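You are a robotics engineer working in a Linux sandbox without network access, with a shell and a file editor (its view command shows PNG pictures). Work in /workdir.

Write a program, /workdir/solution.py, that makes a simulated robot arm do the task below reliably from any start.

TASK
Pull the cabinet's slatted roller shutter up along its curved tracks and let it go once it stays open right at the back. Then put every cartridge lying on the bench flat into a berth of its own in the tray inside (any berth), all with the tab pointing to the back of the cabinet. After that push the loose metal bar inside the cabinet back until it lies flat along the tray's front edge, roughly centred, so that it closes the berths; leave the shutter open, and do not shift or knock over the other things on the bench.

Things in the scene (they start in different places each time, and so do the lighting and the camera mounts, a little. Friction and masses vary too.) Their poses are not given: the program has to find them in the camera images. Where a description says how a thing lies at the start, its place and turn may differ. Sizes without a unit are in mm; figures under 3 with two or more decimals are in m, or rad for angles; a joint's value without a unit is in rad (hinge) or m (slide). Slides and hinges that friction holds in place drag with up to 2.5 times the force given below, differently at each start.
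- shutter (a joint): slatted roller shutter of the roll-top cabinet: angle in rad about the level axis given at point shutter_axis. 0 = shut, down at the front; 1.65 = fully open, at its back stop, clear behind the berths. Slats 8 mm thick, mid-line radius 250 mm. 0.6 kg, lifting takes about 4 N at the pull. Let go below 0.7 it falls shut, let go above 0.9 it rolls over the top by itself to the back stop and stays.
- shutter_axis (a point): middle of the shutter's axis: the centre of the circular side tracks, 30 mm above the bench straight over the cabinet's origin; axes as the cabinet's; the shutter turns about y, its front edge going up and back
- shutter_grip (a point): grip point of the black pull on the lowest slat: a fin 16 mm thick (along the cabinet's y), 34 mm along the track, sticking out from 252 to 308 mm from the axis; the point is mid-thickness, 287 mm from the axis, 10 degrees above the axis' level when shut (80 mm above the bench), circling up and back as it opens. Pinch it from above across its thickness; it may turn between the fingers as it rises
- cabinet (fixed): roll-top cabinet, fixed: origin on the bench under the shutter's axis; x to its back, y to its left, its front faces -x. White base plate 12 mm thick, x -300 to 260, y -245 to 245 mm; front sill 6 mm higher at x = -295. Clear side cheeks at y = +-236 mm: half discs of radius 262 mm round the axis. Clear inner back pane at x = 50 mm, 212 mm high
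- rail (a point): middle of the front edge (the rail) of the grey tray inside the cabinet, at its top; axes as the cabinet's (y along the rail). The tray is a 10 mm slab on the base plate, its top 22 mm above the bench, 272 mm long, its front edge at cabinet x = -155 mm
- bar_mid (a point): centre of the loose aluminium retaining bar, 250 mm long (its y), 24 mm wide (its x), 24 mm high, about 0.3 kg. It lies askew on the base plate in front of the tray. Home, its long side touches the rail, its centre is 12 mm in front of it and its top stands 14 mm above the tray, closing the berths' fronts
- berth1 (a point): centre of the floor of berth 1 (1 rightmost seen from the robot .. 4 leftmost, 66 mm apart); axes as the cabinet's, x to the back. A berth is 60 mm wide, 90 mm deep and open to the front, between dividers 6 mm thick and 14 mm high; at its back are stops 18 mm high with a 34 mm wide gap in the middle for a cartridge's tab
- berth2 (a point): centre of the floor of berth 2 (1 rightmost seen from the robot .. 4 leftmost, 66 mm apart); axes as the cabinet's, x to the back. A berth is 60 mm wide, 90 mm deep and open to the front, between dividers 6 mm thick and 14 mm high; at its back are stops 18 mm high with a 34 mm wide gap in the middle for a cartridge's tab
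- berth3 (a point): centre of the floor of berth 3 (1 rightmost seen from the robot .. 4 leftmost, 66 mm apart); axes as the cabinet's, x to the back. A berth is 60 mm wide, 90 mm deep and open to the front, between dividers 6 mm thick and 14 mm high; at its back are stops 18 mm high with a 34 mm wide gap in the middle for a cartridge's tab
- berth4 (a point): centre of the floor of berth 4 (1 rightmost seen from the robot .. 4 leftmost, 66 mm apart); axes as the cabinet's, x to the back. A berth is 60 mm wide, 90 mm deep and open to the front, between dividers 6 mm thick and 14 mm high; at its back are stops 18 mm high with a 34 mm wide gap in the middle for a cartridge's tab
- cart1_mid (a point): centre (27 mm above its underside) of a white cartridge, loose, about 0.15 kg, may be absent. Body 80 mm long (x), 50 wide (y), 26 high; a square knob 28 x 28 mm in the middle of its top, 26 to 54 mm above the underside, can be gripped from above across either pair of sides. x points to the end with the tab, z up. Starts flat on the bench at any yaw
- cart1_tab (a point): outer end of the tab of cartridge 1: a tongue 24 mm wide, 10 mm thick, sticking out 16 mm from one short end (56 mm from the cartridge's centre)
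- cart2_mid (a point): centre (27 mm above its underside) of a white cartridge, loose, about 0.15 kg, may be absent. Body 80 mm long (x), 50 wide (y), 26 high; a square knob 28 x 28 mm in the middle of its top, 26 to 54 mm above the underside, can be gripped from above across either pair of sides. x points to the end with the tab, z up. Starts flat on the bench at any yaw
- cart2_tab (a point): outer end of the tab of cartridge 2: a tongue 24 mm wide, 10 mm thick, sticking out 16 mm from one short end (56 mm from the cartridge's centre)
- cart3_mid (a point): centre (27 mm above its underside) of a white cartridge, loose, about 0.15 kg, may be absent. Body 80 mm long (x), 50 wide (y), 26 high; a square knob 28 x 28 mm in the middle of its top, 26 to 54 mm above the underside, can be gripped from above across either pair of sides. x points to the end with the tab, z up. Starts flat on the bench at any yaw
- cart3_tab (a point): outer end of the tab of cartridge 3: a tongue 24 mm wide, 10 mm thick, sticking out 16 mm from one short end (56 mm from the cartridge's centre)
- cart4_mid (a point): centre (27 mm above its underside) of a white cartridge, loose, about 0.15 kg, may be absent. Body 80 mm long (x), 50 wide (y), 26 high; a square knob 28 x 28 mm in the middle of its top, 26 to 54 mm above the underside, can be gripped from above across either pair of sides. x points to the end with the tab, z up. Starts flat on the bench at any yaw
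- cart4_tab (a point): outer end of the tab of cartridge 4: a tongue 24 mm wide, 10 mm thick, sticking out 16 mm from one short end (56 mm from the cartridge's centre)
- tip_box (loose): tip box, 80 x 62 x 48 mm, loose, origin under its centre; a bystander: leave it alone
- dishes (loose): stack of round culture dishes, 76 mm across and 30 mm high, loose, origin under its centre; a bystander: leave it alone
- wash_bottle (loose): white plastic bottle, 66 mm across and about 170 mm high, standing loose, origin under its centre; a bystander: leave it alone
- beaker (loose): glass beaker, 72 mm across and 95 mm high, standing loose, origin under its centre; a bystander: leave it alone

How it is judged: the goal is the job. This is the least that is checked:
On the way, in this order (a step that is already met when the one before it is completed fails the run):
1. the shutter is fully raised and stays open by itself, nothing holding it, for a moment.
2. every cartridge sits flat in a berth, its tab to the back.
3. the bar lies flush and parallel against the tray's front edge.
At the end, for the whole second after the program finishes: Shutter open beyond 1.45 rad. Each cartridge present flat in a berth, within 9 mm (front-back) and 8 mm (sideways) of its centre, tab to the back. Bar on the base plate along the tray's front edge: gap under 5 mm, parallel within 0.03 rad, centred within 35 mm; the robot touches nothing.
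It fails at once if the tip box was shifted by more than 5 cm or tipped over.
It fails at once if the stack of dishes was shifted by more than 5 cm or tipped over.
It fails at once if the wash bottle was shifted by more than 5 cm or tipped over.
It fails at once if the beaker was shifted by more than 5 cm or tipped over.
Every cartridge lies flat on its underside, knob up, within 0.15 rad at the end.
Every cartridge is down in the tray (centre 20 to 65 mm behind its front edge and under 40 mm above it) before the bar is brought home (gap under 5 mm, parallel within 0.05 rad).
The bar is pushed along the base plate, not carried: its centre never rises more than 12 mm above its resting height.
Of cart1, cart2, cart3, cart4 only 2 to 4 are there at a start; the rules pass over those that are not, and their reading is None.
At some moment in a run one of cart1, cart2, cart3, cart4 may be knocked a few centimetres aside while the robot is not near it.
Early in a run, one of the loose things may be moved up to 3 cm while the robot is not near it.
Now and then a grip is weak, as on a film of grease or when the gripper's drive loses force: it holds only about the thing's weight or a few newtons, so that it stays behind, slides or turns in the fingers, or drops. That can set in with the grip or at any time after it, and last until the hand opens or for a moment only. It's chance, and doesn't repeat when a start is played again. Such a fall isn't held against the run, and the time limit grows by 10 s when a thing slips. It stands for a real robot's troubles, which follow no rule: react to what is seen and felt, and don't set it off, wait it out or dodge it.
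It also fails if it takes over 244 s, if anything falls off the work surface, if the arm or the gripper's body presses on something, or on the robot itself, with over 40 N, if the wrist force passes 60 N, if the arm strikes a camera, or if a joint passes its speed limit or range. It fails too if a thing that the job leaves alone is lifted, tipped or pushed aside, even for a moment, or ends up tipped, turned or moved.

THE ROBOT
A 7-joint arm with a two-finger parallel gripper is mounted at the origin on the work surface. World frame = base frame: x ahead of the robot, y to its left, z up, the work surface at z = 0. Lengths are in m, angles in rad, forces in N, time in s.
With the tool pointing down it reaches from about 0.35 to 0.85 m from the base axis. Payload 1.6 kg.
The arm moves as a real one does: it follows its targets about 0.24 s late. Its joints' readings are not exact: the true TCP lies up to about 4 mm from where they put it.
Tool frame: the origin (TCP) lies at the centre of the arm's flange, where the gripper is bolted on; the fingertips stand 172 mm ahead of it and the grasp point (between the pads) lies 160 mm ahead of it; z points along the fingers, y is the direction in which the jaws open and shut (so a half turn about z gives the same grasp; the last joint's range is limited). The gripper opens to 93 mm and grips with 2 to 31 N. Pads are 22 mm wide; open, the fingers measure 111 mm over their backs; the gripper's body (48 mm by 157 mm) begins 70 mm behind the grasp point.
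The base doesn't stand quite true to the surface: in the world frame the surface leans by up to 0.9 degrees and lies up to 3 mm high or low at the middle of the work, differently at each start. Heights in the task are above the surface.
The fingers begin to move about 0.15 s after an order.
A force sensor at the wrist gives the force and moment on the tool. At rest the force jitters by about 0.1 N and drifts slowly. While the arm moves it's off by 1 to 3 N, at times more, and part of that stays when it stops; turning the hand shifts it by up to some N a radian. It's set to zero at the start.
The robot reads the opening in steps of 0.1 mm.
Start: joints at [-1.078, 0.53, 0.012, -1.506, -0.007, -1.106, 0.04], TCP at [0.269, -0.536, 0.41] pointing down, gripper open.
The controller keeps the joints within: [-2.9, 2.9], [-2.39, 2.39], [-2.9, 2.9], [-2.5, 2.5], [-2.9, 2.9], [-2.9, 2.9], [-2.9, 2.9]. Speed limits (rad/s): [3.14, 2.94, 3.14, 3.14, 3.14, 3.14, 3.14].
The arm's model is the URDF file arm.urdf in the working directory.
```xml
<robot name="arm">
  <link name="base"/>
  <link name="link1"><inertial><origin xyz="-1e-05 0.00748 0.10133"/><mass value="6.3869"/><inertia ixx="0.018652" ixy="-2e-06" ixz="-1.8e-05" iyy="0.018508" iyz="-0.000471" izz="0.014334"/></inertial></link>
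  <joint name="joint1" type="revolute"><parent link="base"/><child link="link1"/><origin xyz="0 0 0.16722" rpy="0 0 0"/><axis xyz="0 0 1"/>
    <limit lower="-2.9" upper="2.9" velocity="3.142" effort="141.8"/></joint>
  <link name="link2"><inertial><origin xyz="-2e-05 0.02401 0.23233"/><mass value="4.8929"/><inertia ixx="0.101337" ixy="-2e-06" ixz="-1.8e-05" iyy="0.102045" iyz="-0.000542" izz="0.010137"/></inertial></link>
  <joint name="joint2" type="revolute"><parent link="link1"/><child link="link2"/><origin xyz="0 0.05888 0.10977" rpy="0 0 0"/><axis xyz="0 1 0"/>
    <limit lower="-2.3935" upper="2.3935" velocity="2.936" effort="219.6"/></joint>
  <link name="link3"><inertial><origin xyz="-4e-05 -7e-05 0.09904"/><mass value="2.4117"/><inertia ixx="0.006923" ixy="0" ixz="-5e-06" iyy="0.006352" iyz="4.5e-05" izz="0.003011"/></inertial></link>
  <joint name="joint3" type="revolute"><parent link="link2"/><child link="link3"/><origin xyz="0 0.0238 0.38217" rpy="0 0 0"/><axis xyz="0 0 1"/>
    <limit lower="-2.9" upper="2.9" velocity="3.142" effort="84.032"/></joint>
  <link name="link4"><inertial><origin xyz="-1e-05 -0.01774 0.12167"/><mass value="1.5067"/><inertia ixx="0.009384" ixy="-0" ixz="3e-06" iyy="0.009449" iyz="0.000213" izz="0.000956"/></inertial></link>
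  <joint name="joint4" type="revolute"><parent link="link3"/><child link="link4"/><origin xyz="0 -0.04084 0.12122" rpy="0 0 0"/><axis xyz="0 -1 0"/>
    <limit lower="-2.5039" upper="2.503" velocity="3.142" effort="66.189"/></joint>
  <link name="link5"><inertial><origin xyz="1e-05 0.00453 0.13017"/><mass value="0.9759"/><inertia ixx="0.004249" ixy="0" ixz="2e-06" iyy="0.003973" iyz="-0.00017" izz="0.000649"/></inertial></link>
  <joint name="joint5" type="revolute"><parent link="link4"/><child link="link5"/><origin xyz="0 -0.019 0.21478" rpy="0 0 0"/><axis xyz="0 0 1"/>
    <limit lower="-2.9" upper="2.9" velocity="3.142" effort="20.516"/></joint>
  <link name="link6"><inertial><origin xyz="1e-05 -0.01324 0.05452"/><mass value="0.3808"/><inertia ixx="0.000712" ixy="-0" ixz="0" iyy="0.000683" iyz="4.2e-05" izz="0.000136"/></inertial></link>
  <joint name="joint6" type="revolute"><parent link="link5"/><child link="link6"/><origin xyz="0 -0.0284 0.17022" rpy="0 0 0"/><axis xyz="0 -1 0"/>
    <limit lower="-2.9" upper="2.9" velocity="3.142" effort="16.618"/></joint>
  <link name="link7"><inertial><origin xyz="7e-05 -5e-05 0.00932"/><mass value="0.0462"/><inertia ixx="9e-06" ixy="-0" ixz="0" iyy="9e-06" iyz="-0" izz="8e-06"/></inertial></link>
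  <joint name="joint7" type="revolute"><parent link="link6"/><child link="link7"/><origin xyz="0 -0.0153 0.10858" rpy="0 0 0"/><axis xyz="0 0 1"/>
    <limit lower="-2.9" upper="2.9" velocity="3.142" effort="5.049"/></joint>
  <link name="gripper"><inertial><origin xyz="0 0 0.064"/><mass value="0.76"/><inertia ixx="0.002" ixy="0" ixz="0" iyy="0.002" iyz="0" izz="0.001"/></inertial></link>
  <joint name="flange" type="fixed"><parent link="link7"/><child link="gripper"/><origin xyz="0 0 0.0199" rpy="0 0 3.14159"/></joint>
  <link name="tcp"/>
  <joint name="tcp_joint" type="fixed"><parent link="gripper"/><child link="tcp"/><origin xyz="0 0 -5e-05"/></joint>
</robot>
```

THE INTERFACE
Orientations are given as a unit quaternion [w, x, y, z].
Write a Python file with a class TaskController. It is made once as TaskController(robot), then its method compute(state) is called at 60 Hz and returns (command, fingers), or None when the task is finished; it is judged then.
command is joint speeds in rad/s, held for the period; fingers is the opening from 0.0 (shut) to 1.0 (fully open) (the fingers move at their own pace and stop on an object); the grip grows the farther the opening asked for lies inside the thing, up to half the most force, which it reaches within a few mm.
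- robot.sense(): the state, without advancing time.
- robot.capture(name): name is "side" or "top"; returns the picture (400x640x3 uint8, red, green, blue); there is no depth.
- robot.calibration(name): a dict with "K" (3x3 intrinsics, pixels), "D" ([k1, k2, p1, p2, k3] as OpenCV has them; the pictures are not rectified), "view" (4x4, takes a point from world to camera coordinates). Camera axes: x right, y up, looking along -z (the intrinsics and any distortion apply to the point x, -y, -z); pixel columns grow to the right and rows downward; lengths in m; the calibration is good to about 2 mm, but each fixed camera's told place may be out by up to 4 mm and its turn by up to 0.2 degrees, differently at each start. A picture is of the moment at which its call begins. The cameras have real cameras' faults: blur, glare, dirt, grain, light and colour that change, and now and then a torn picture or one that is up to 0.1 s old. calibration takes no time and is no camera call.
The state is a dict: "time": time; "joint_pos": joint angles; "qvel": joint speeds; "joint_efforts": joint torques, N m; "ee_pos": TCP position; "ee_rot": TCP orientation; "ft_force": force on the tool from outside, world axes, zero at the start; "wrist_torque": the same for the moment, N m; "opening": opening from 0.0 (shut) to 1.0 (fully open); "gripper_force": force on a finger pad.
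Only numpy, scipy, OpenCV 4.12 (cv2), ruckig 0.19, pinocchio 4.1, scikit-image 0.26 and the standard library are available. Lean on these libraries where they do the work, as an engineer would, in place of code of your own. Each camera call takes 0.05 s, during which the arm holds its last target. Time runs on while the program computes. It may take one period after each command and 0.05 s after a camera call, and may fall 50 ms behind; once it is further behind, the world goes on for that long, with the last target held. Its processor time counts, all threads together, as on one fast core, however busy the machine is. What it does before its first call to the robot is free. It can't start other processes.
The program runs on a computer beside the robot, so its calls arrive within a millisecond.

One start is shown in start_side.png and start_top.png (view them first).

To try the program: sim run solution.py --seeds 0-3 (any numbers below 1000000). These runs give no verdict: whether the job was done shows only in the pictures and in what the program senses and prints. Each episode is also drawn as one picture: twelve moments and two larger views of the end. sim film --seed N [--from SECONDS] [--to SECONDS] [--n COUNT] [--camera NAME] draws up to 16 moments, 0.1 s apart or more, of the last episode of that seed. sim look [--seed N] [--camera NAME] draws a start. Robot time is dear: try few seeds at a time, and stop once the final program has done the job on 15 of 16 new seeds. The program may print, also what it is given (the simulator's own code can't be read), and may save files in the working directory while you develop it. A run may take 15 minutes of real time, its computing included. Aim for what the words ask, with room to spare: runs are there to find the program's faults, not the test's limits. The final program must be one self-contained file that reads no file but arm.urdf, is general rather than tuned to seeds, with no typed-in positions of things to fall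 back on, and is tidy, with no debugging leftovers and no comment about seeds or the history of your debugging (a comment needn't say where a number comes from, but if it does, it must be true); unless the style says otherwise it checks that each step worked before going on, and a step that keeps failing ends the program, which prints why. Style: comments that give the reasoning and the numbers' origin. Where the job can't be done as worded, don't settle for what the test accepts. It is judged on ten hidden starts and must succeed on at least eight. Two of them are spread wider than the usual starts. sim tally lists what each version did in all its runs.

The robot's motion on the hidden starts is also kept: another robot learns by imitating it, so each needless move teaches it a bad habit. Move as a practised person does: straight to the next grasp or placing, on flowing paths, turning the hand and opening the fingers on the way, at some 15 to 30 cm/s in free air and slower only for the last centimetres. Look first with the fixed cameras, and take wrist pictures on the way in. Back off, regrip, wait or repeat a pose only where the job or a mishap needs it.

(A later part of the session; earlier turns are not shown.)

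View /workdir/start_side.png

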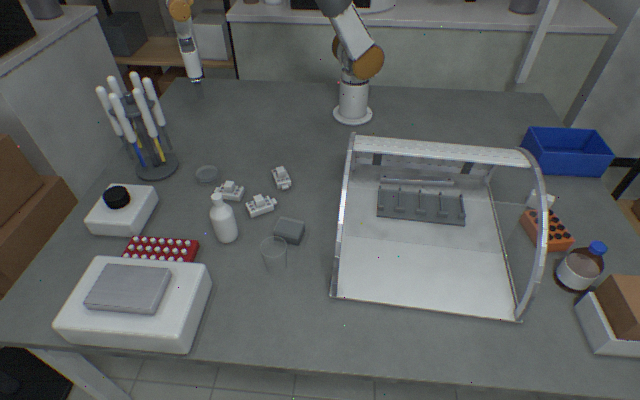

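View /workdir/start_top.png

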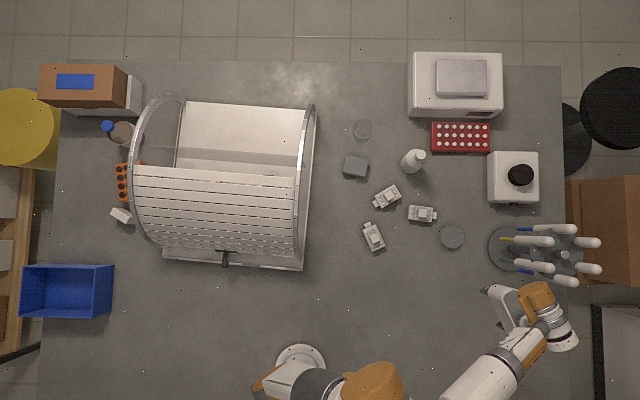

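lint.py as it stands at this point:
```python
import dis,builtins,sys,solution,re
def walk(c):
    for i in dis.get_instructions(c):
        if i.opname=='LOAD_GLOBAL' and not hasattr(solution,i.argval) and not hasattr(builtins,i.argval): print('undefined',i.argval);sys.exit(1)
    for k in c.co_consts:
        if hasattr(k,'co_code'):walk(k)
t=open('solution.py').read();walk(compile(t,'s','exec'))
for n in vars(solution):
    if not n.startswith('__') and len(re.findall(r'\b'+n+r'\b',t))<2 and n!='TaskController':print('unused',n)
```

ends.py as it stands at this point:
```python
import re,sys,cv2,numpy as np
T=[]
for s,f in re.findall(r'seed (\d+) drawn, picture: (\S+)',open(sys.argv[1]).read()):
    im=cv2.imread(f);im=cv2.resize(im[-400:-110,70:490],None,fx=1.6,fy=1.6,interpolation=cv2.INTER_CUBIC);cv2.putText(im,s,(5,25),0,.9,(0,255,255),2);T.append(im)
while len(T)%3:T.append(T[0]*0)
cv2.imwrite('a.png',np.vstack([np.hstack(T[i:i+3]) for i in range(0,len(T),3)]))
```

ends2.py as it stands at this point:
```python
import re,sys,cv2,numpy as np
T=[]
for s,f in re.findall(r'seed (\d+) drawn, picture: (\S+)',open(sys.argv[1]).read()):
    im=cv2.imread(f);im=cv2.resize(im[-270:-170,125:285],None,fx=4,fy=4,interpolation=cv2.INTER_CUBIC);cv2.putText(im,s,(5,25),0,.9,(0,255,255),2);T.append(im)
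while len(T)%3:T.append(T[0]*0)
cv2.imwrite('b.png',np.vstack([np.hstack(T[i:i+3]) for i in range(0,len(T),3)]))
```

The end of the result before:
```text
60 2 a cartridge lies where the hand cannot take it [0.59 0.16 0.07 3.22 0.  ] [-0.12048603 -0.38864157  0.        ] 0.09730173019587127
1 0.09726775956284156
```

```bash
cd /workdir && python3 lint.py; grep -n 'note\|seed' solution.py; awk 'length>120' solution.py; md5sum solution.py; sim run solution.py --seeds 5000-5007 > f7.log; grep -v 'drawn\|printed' f7.log | sed 's/(forces smoothed.*limit)//'; python3 ends.py f7.log; python3 ends2.py f7.log; sim tally | tail -1
```

View /workdir/a.png

View /workdir/b.png

```text
07fa5e2cbf997a4b8a96e016b824f7a7  solution.py
seed 5000: ran (36.51 s, 0.39 s of it while the program computed)
  peaks : {'wrist_N': 22.34, 'joint_speed': 0.59}
    Done: 3 cartridges are berthed, the bar is home and the shutter is open.
seed 5001: ran (55.36 s, 0.86 s of it while the program computed)
  peaks : {'wrist_N': 22.66, 'joint_speed': 0.49}
    The cartridge in berth 2 is not seated.
    Done: 4 cartridges are berthed, the bar is home and the shutter is open.
seed 5002: ran (38.3 s, 0.47 s of it while the program computed)
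  peaks : {'wrist_N': 18.73, 'joint_speed': 0.5}
    Done: 3 cartridges are berthed, the bar is home and the shutter is open.
seed 5003: ran (30.22 s, 0.31 s of it while the program computed)
  peaks : {'wrist_N': 24.25, 'joint_speed': 0.39}
    Done: 2 cartridges are berthed, the bar is home and the shutter is open.
seed 5004: ran (37.79 s, 0.39 s of it while the program computed)
  peaks : {'wrist_N': 23.16, 'joint_speed': 0.45}
    Done: 3 cartridges are berthed, the bar is home and the shutter is open.
seed 5005: ran (27.72 s, 0.28 s of it while the program computed)
  peaks : {'wrist_N': 19.13, 'joint_speed': 0.47}
    Done: 2 cartridges are berthed, the bar is home and the shutter is open.
seed 5006: ran (29.67 s, 0.49 s of it while the program computed)
  peaks : {'wrist_N': 20.15, 'joint_speed': 0.69}
    Done: 2 cartridges are berthed, the bar is home and the shutter is open.
seed 5007: ran (28.26 s, 0.41 s of it while the program computed)
  peaks : {'wrist_N': 19.91, 'joint_speed': 0.45}
    Done: 2 cartridges are berthed, the bar is home and the shutter is open.
8 run
version 31, solution.py as it stands: 8 runs, on seeds 5000-5007; peak wrist force 24 N, highest fall 0 mm, largest shift of a thing to be left alone 0 mm
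```

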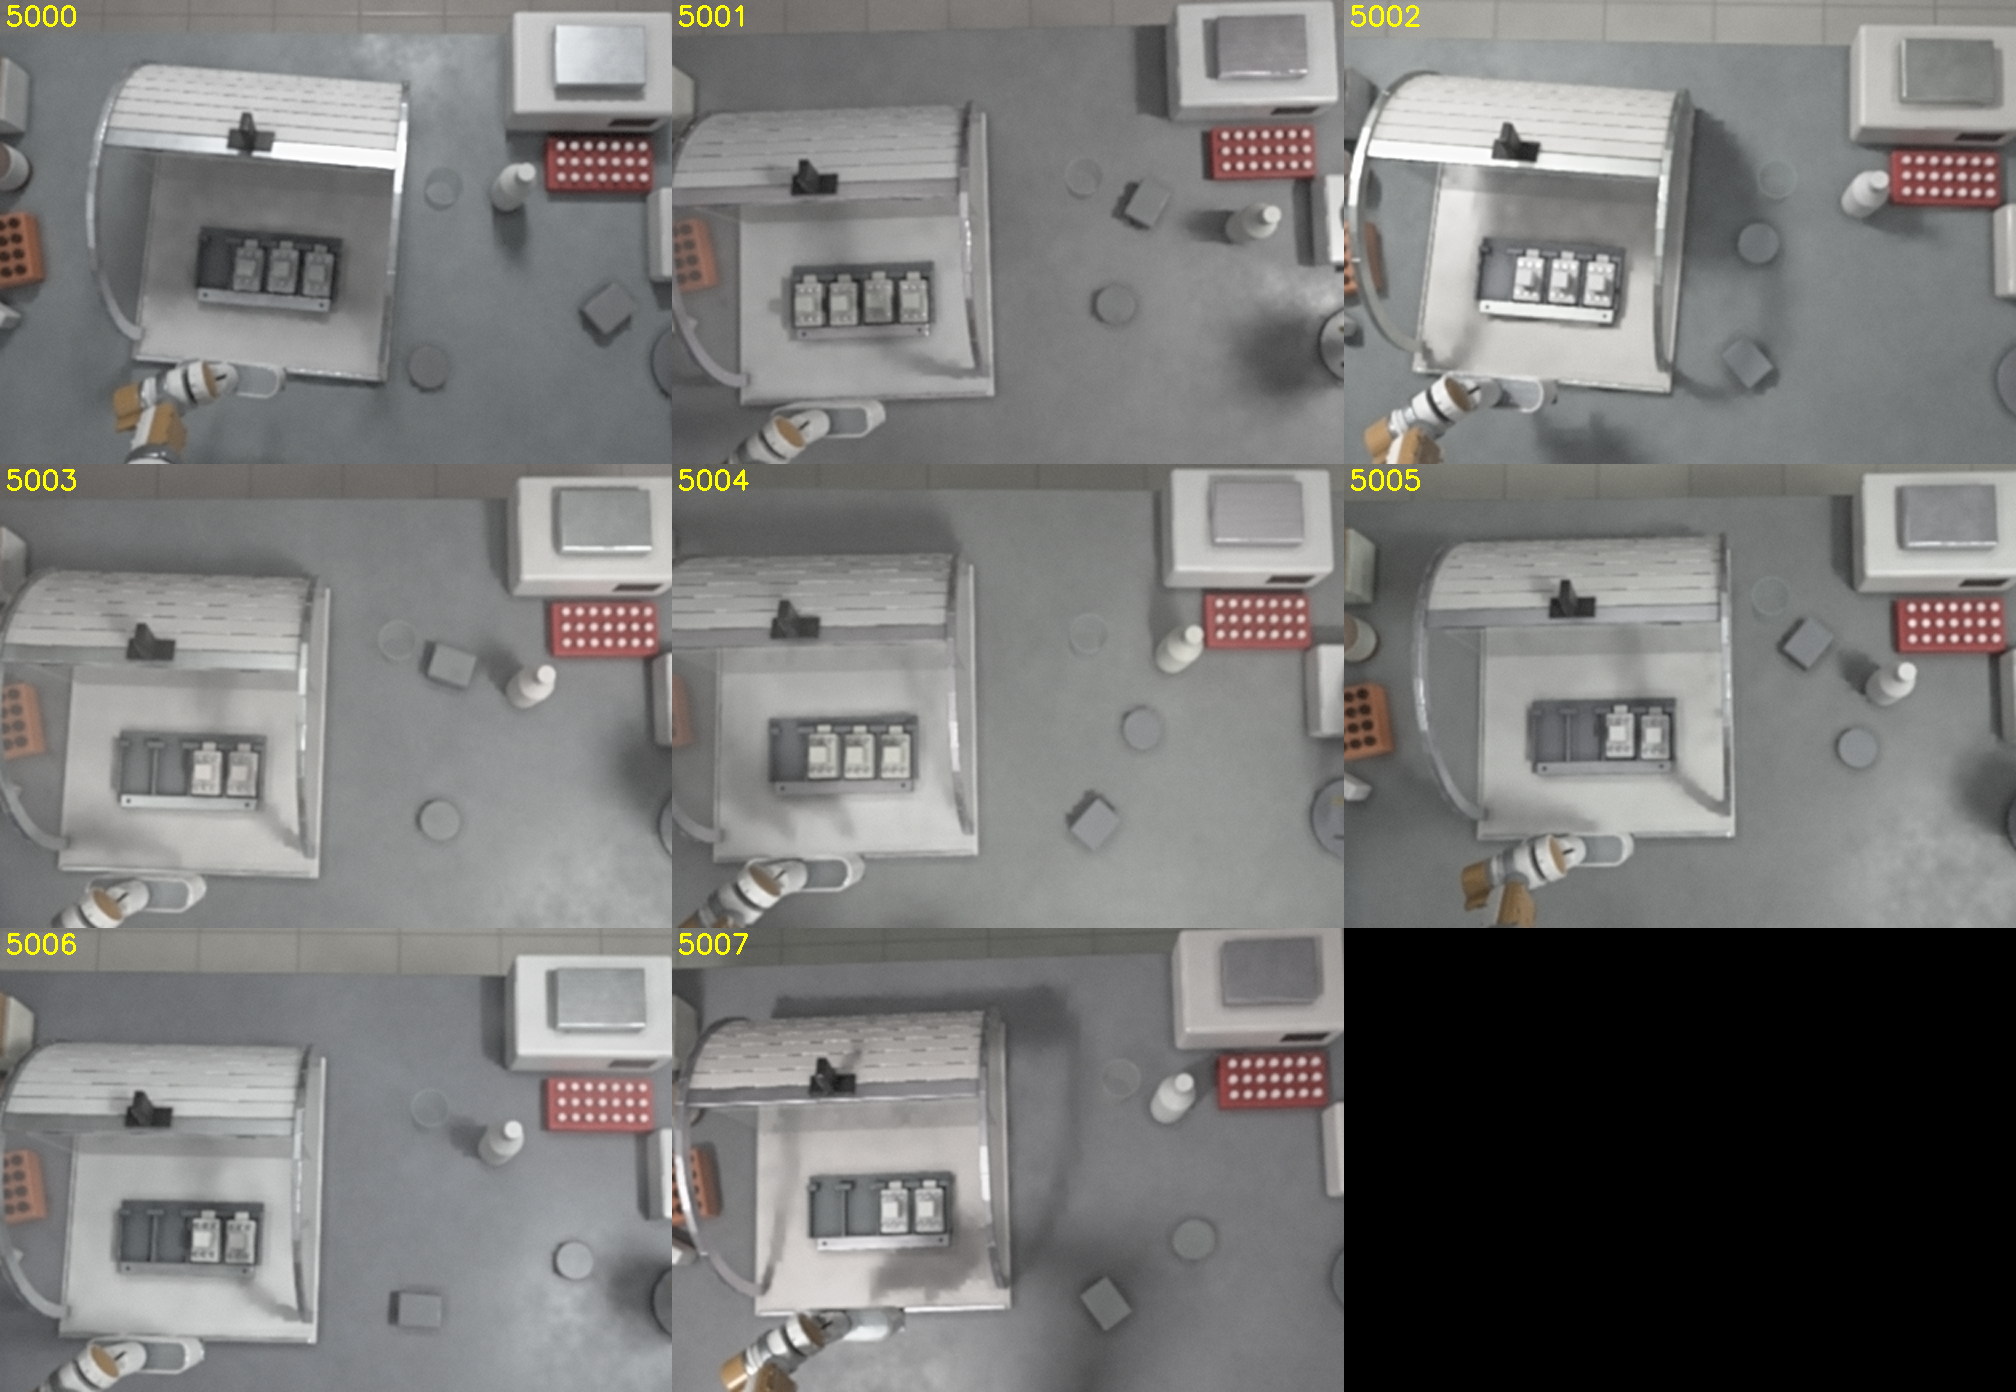

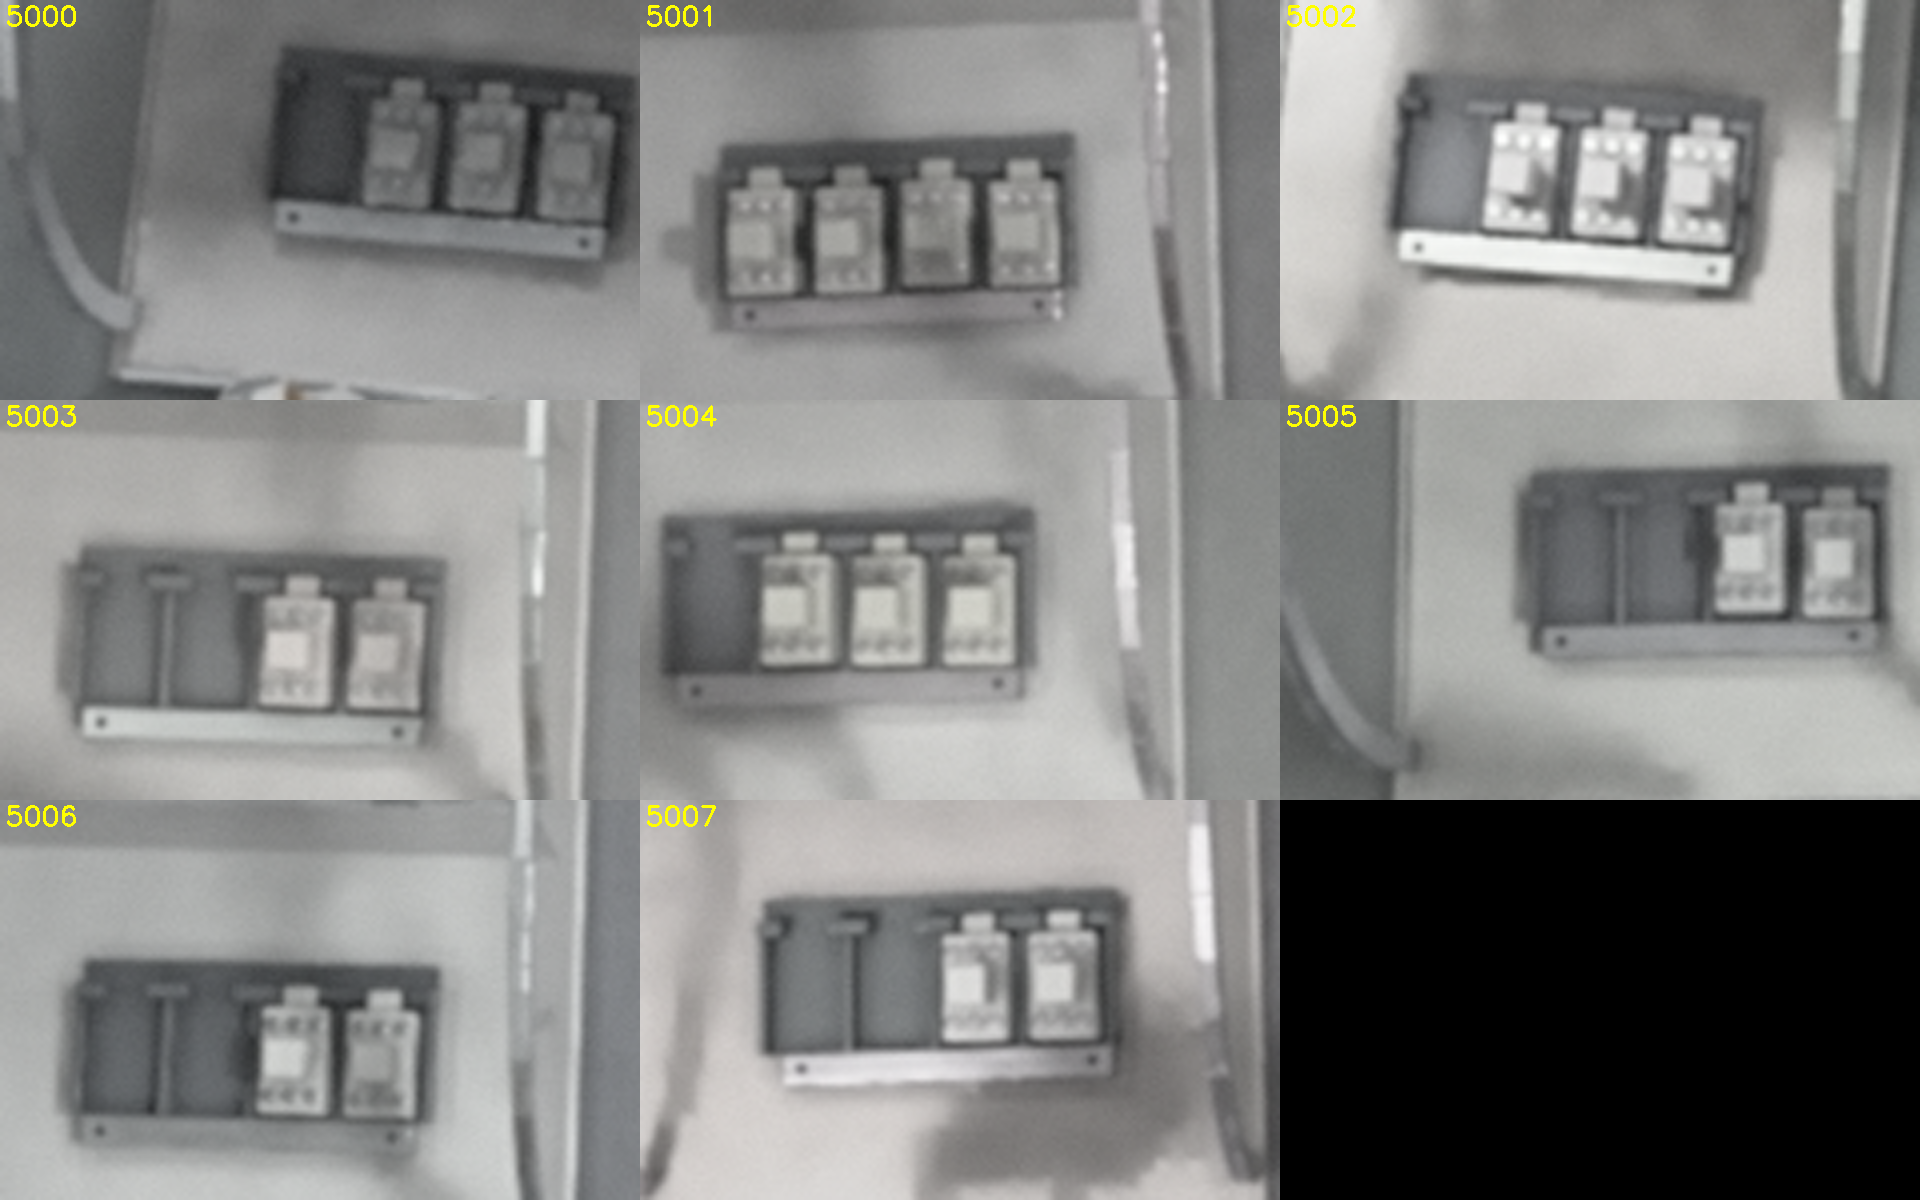

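```bash
cd /workdir && sim run solution.py --seeds 5008-5015 > f8.log; grep -v 'drawn\|printed' f8.log | sed 's/(forces smoothed.*limit)//'; python3 ends.py f8.log; python3 ends2.py f8.log; sim tally | tail -1; md5sum solution.py
```

View /workdir/a.png

View /workdir/b.png

```text
seed 5008: ran (52.42 s, 1.27 s of it while the program computed)
  peaks : {'wrist_N': 21.72, 'joint_speed': 0.53}
    The cartridge in berth 1 is not seated.
    The fingers did not close squarely on the cartridge.
    Done: 3 cartridges are berthed, the bar is home and the shutter is open.
seed 5009: ran (61.77 s, 1.0 s of it while the program computed)
  peaks : {'wrist_N': 19.8, 'joint_speed': 0.49}
    A cartridge slipped from the fingers.
    The cartridge in berth 1 is not seated.
    Done: 4 cartridges are berthed, the bar is home and the shutter is open.
seed 5010: ran (38.33 s, 0.33 s of it while the program computed)
  peaks : {'wrist_N': 21.66, 'joint_speed': 0.68}
    Done: 3 cartridges are berthed, the bar is home and the shutter is open.
seed 5011: ran (35.69 s, 0.34 s of it while the program computed)
  peaks : {'wrist_N': 19.38, 'joint_speed': 0.64}
    Done: 3 cartridges are berthed, the bar is home and the shutter is open.
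seed 5012: ran (28.35 s, 0.5 s of it while the program computed)
  peaks : {'wrist_N': 23.28, 'joint_speed': 0.67}
    Done: 2 cartridges are berthed, the bar is home and the shutter is open.
seed 5013: ran (40.98 s, 0.62 s of it while the program computed)
  peaks : {'wrist_N': 19.17, 'joint_speed': 0.58}
    A cartridge slipped from the fingers.
    Done: 3 cartridges are berthed, the bar is home and the shutter is open.
seed 5014: ran (28.88 s, 0.33 s of it while the program computed)
  peaks : {'wrist_N': 17.24, 'joint_speed': 0.56}
    Done: 2 cartridges are berthed, the bar is home and the shutter is open.
seed 5015: ran (51.17 s, 0.72 s of it while the program computed)
  peaks : {'wrist_N': 17.89, 'joint_speed': 0.64}
    The fingers did not close squarely on the cartridge.
    Done: 4 cartridges are berthed, the bar is home and the shutter is open.
8 run
version 31, solution.py as it stands: 16 runs, on seeds 5000-5015; peak wrist force 24 N, highest fall 0 mm, largest shift of a thing to be left alone 0 mm
07fa5e2cbf997a4b8a96e016b824f7a7  solution.py
```

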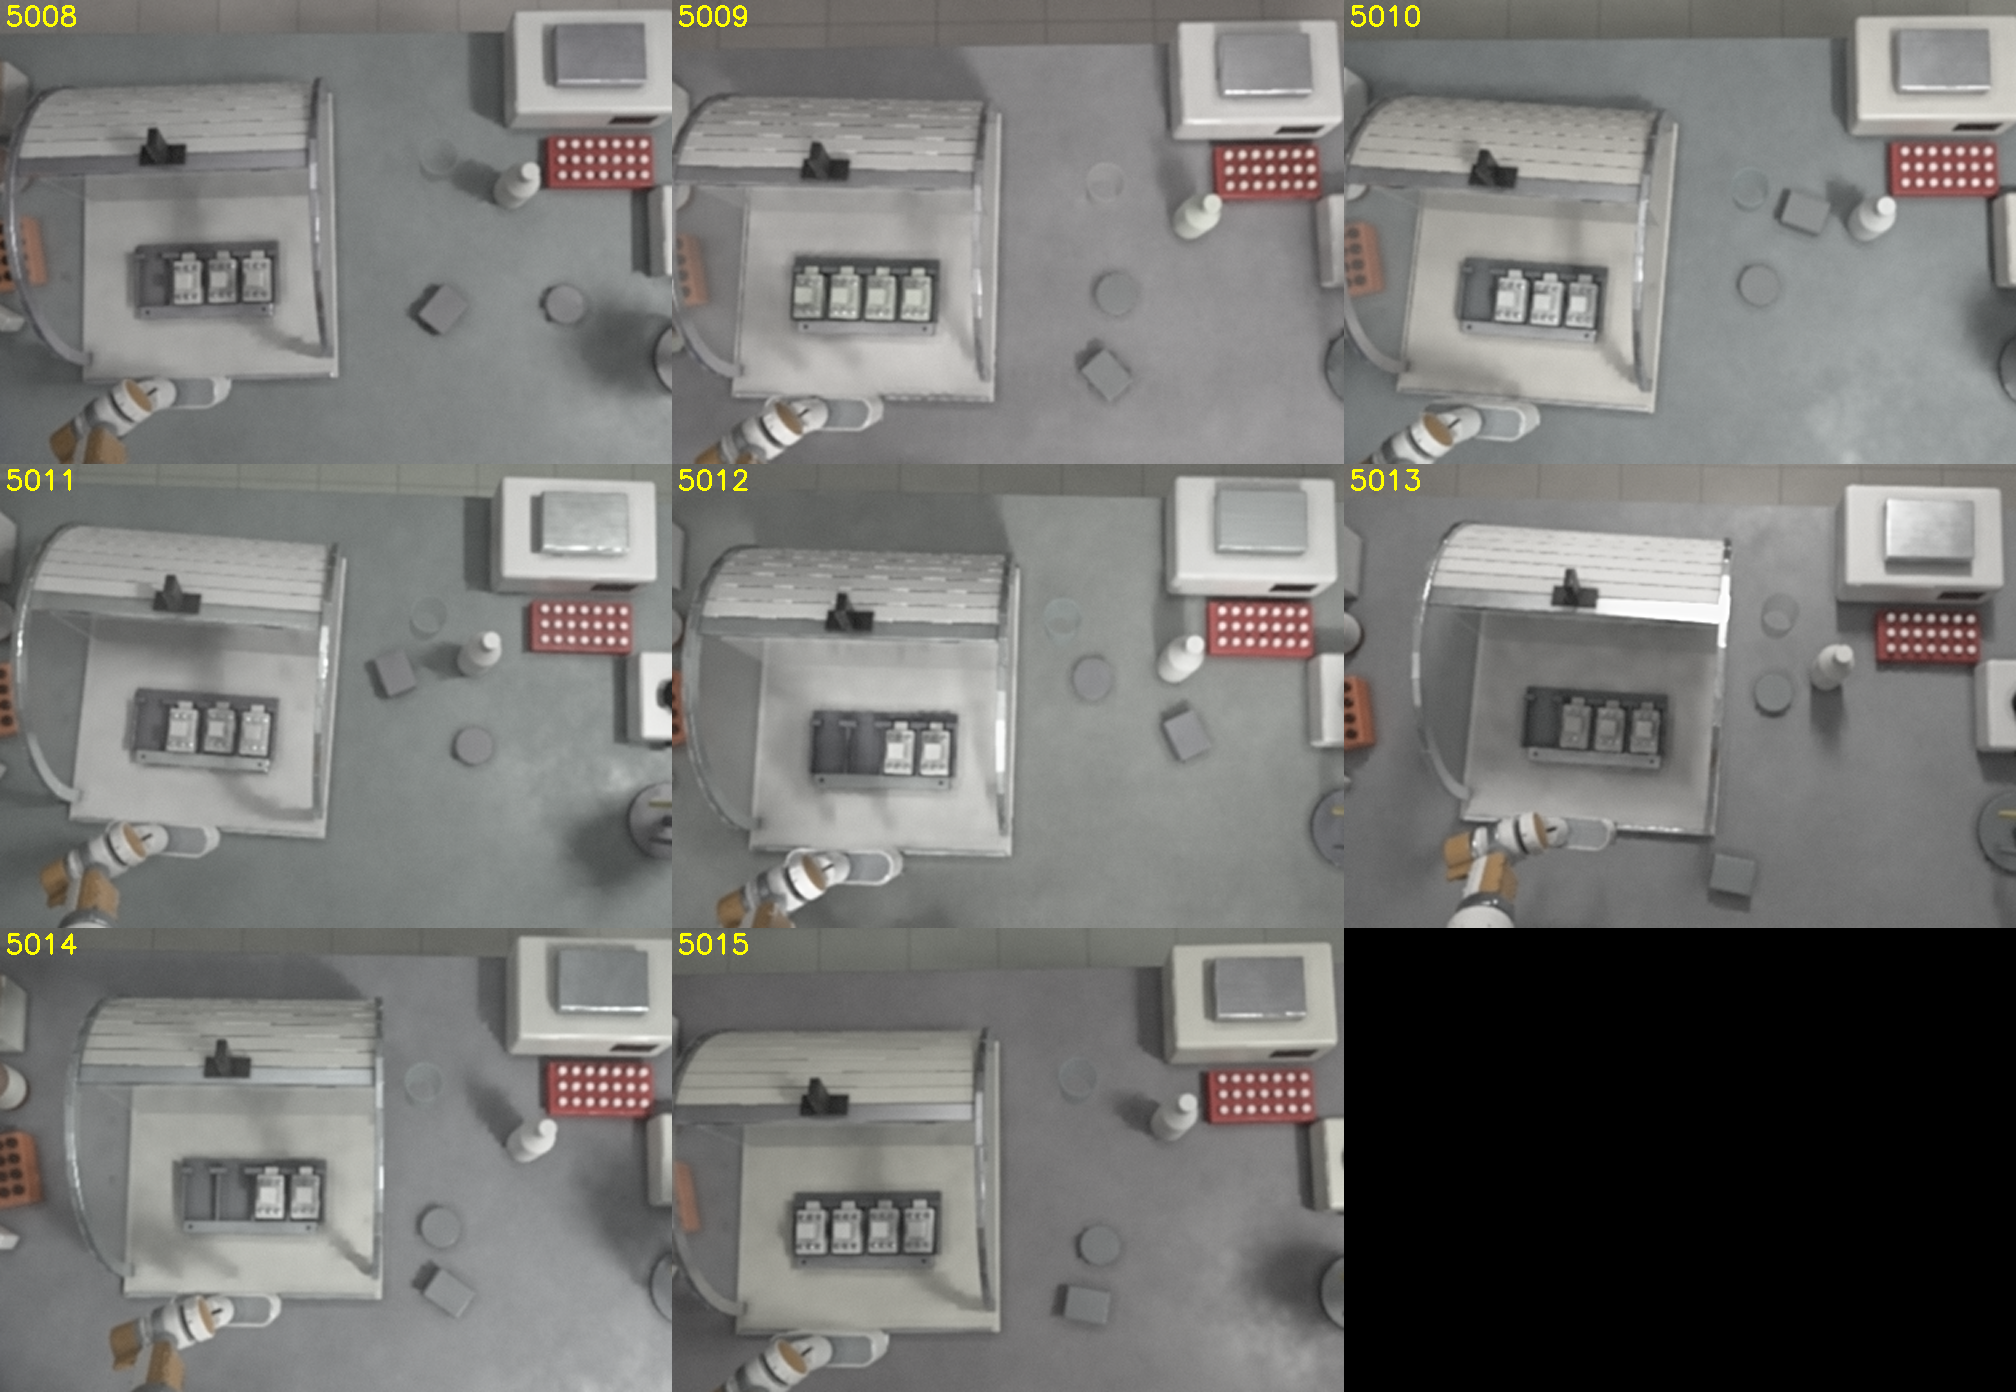

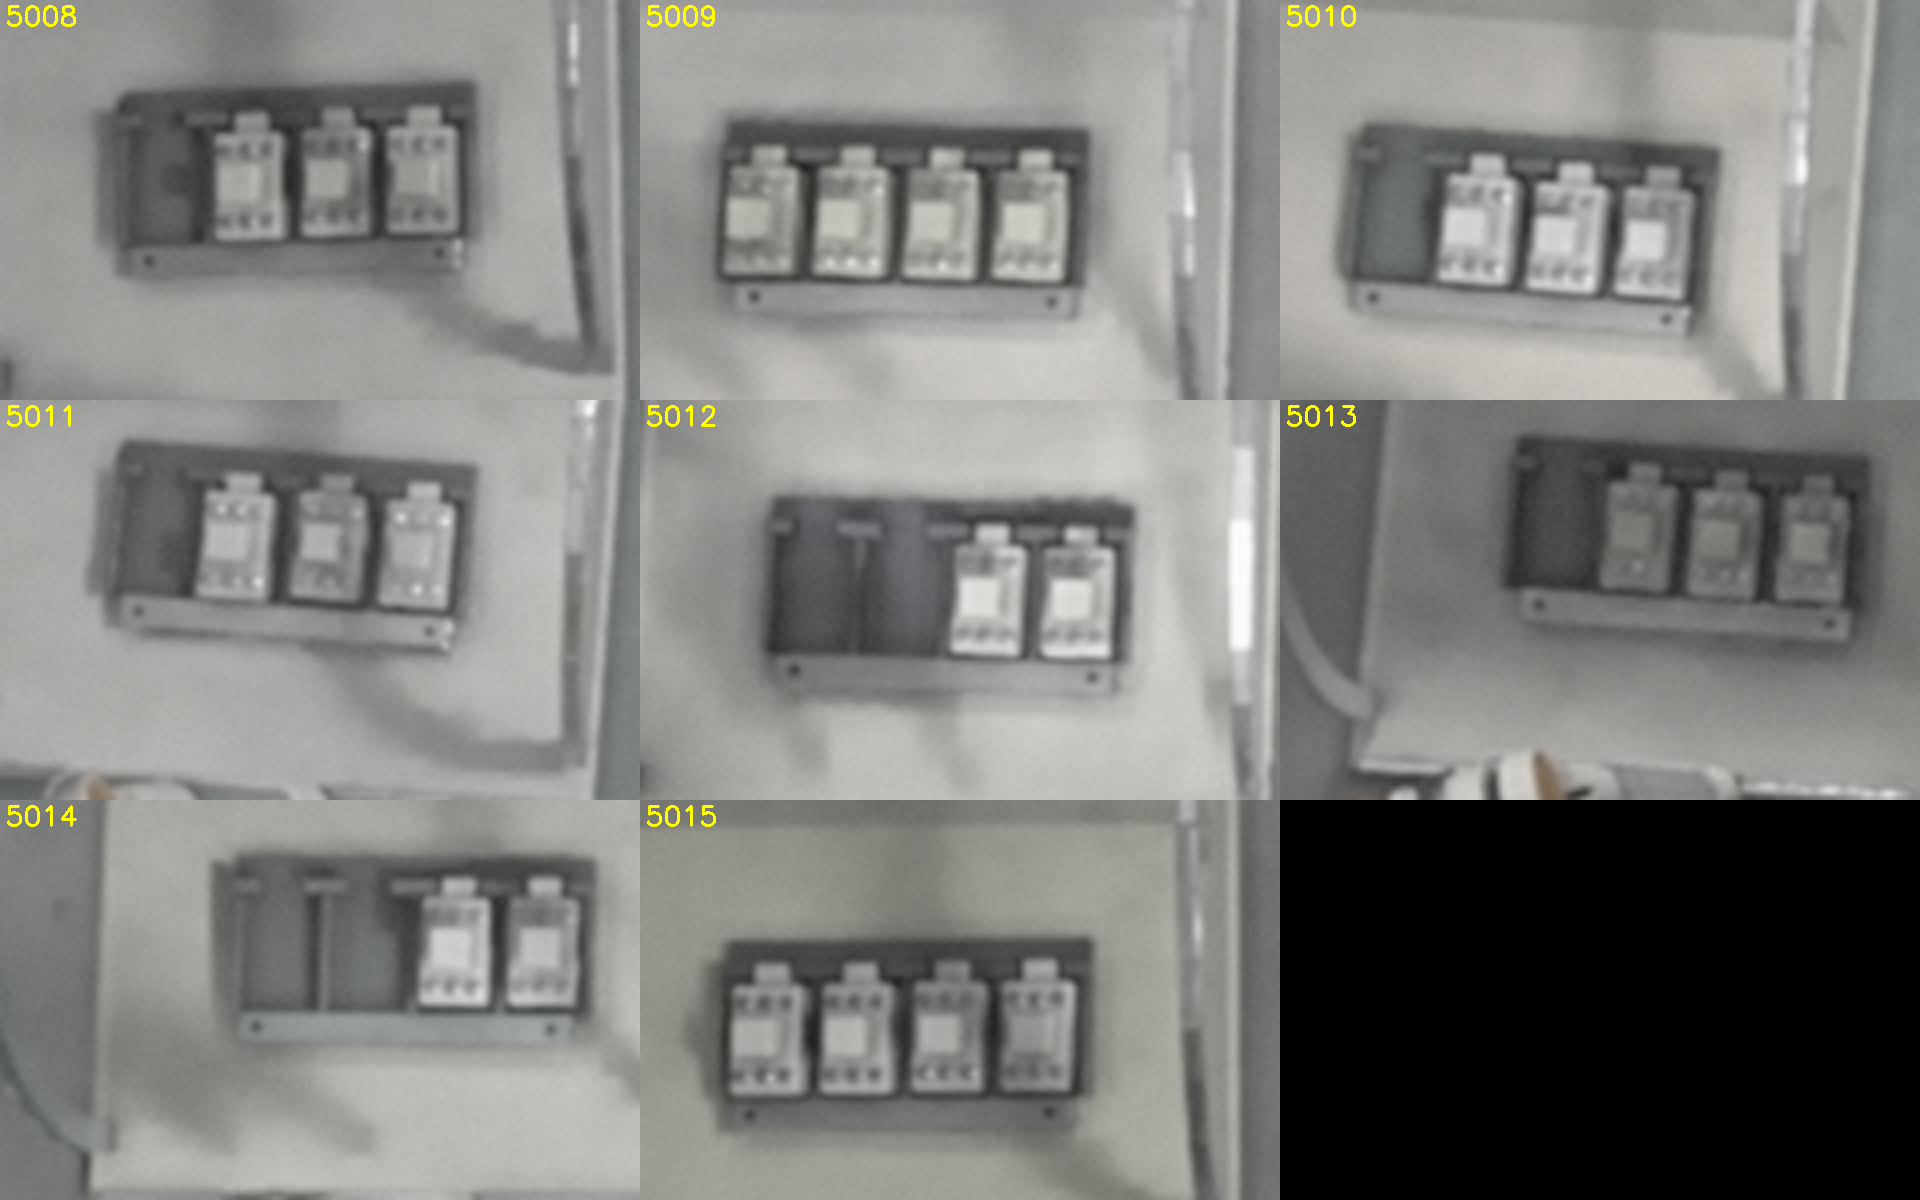

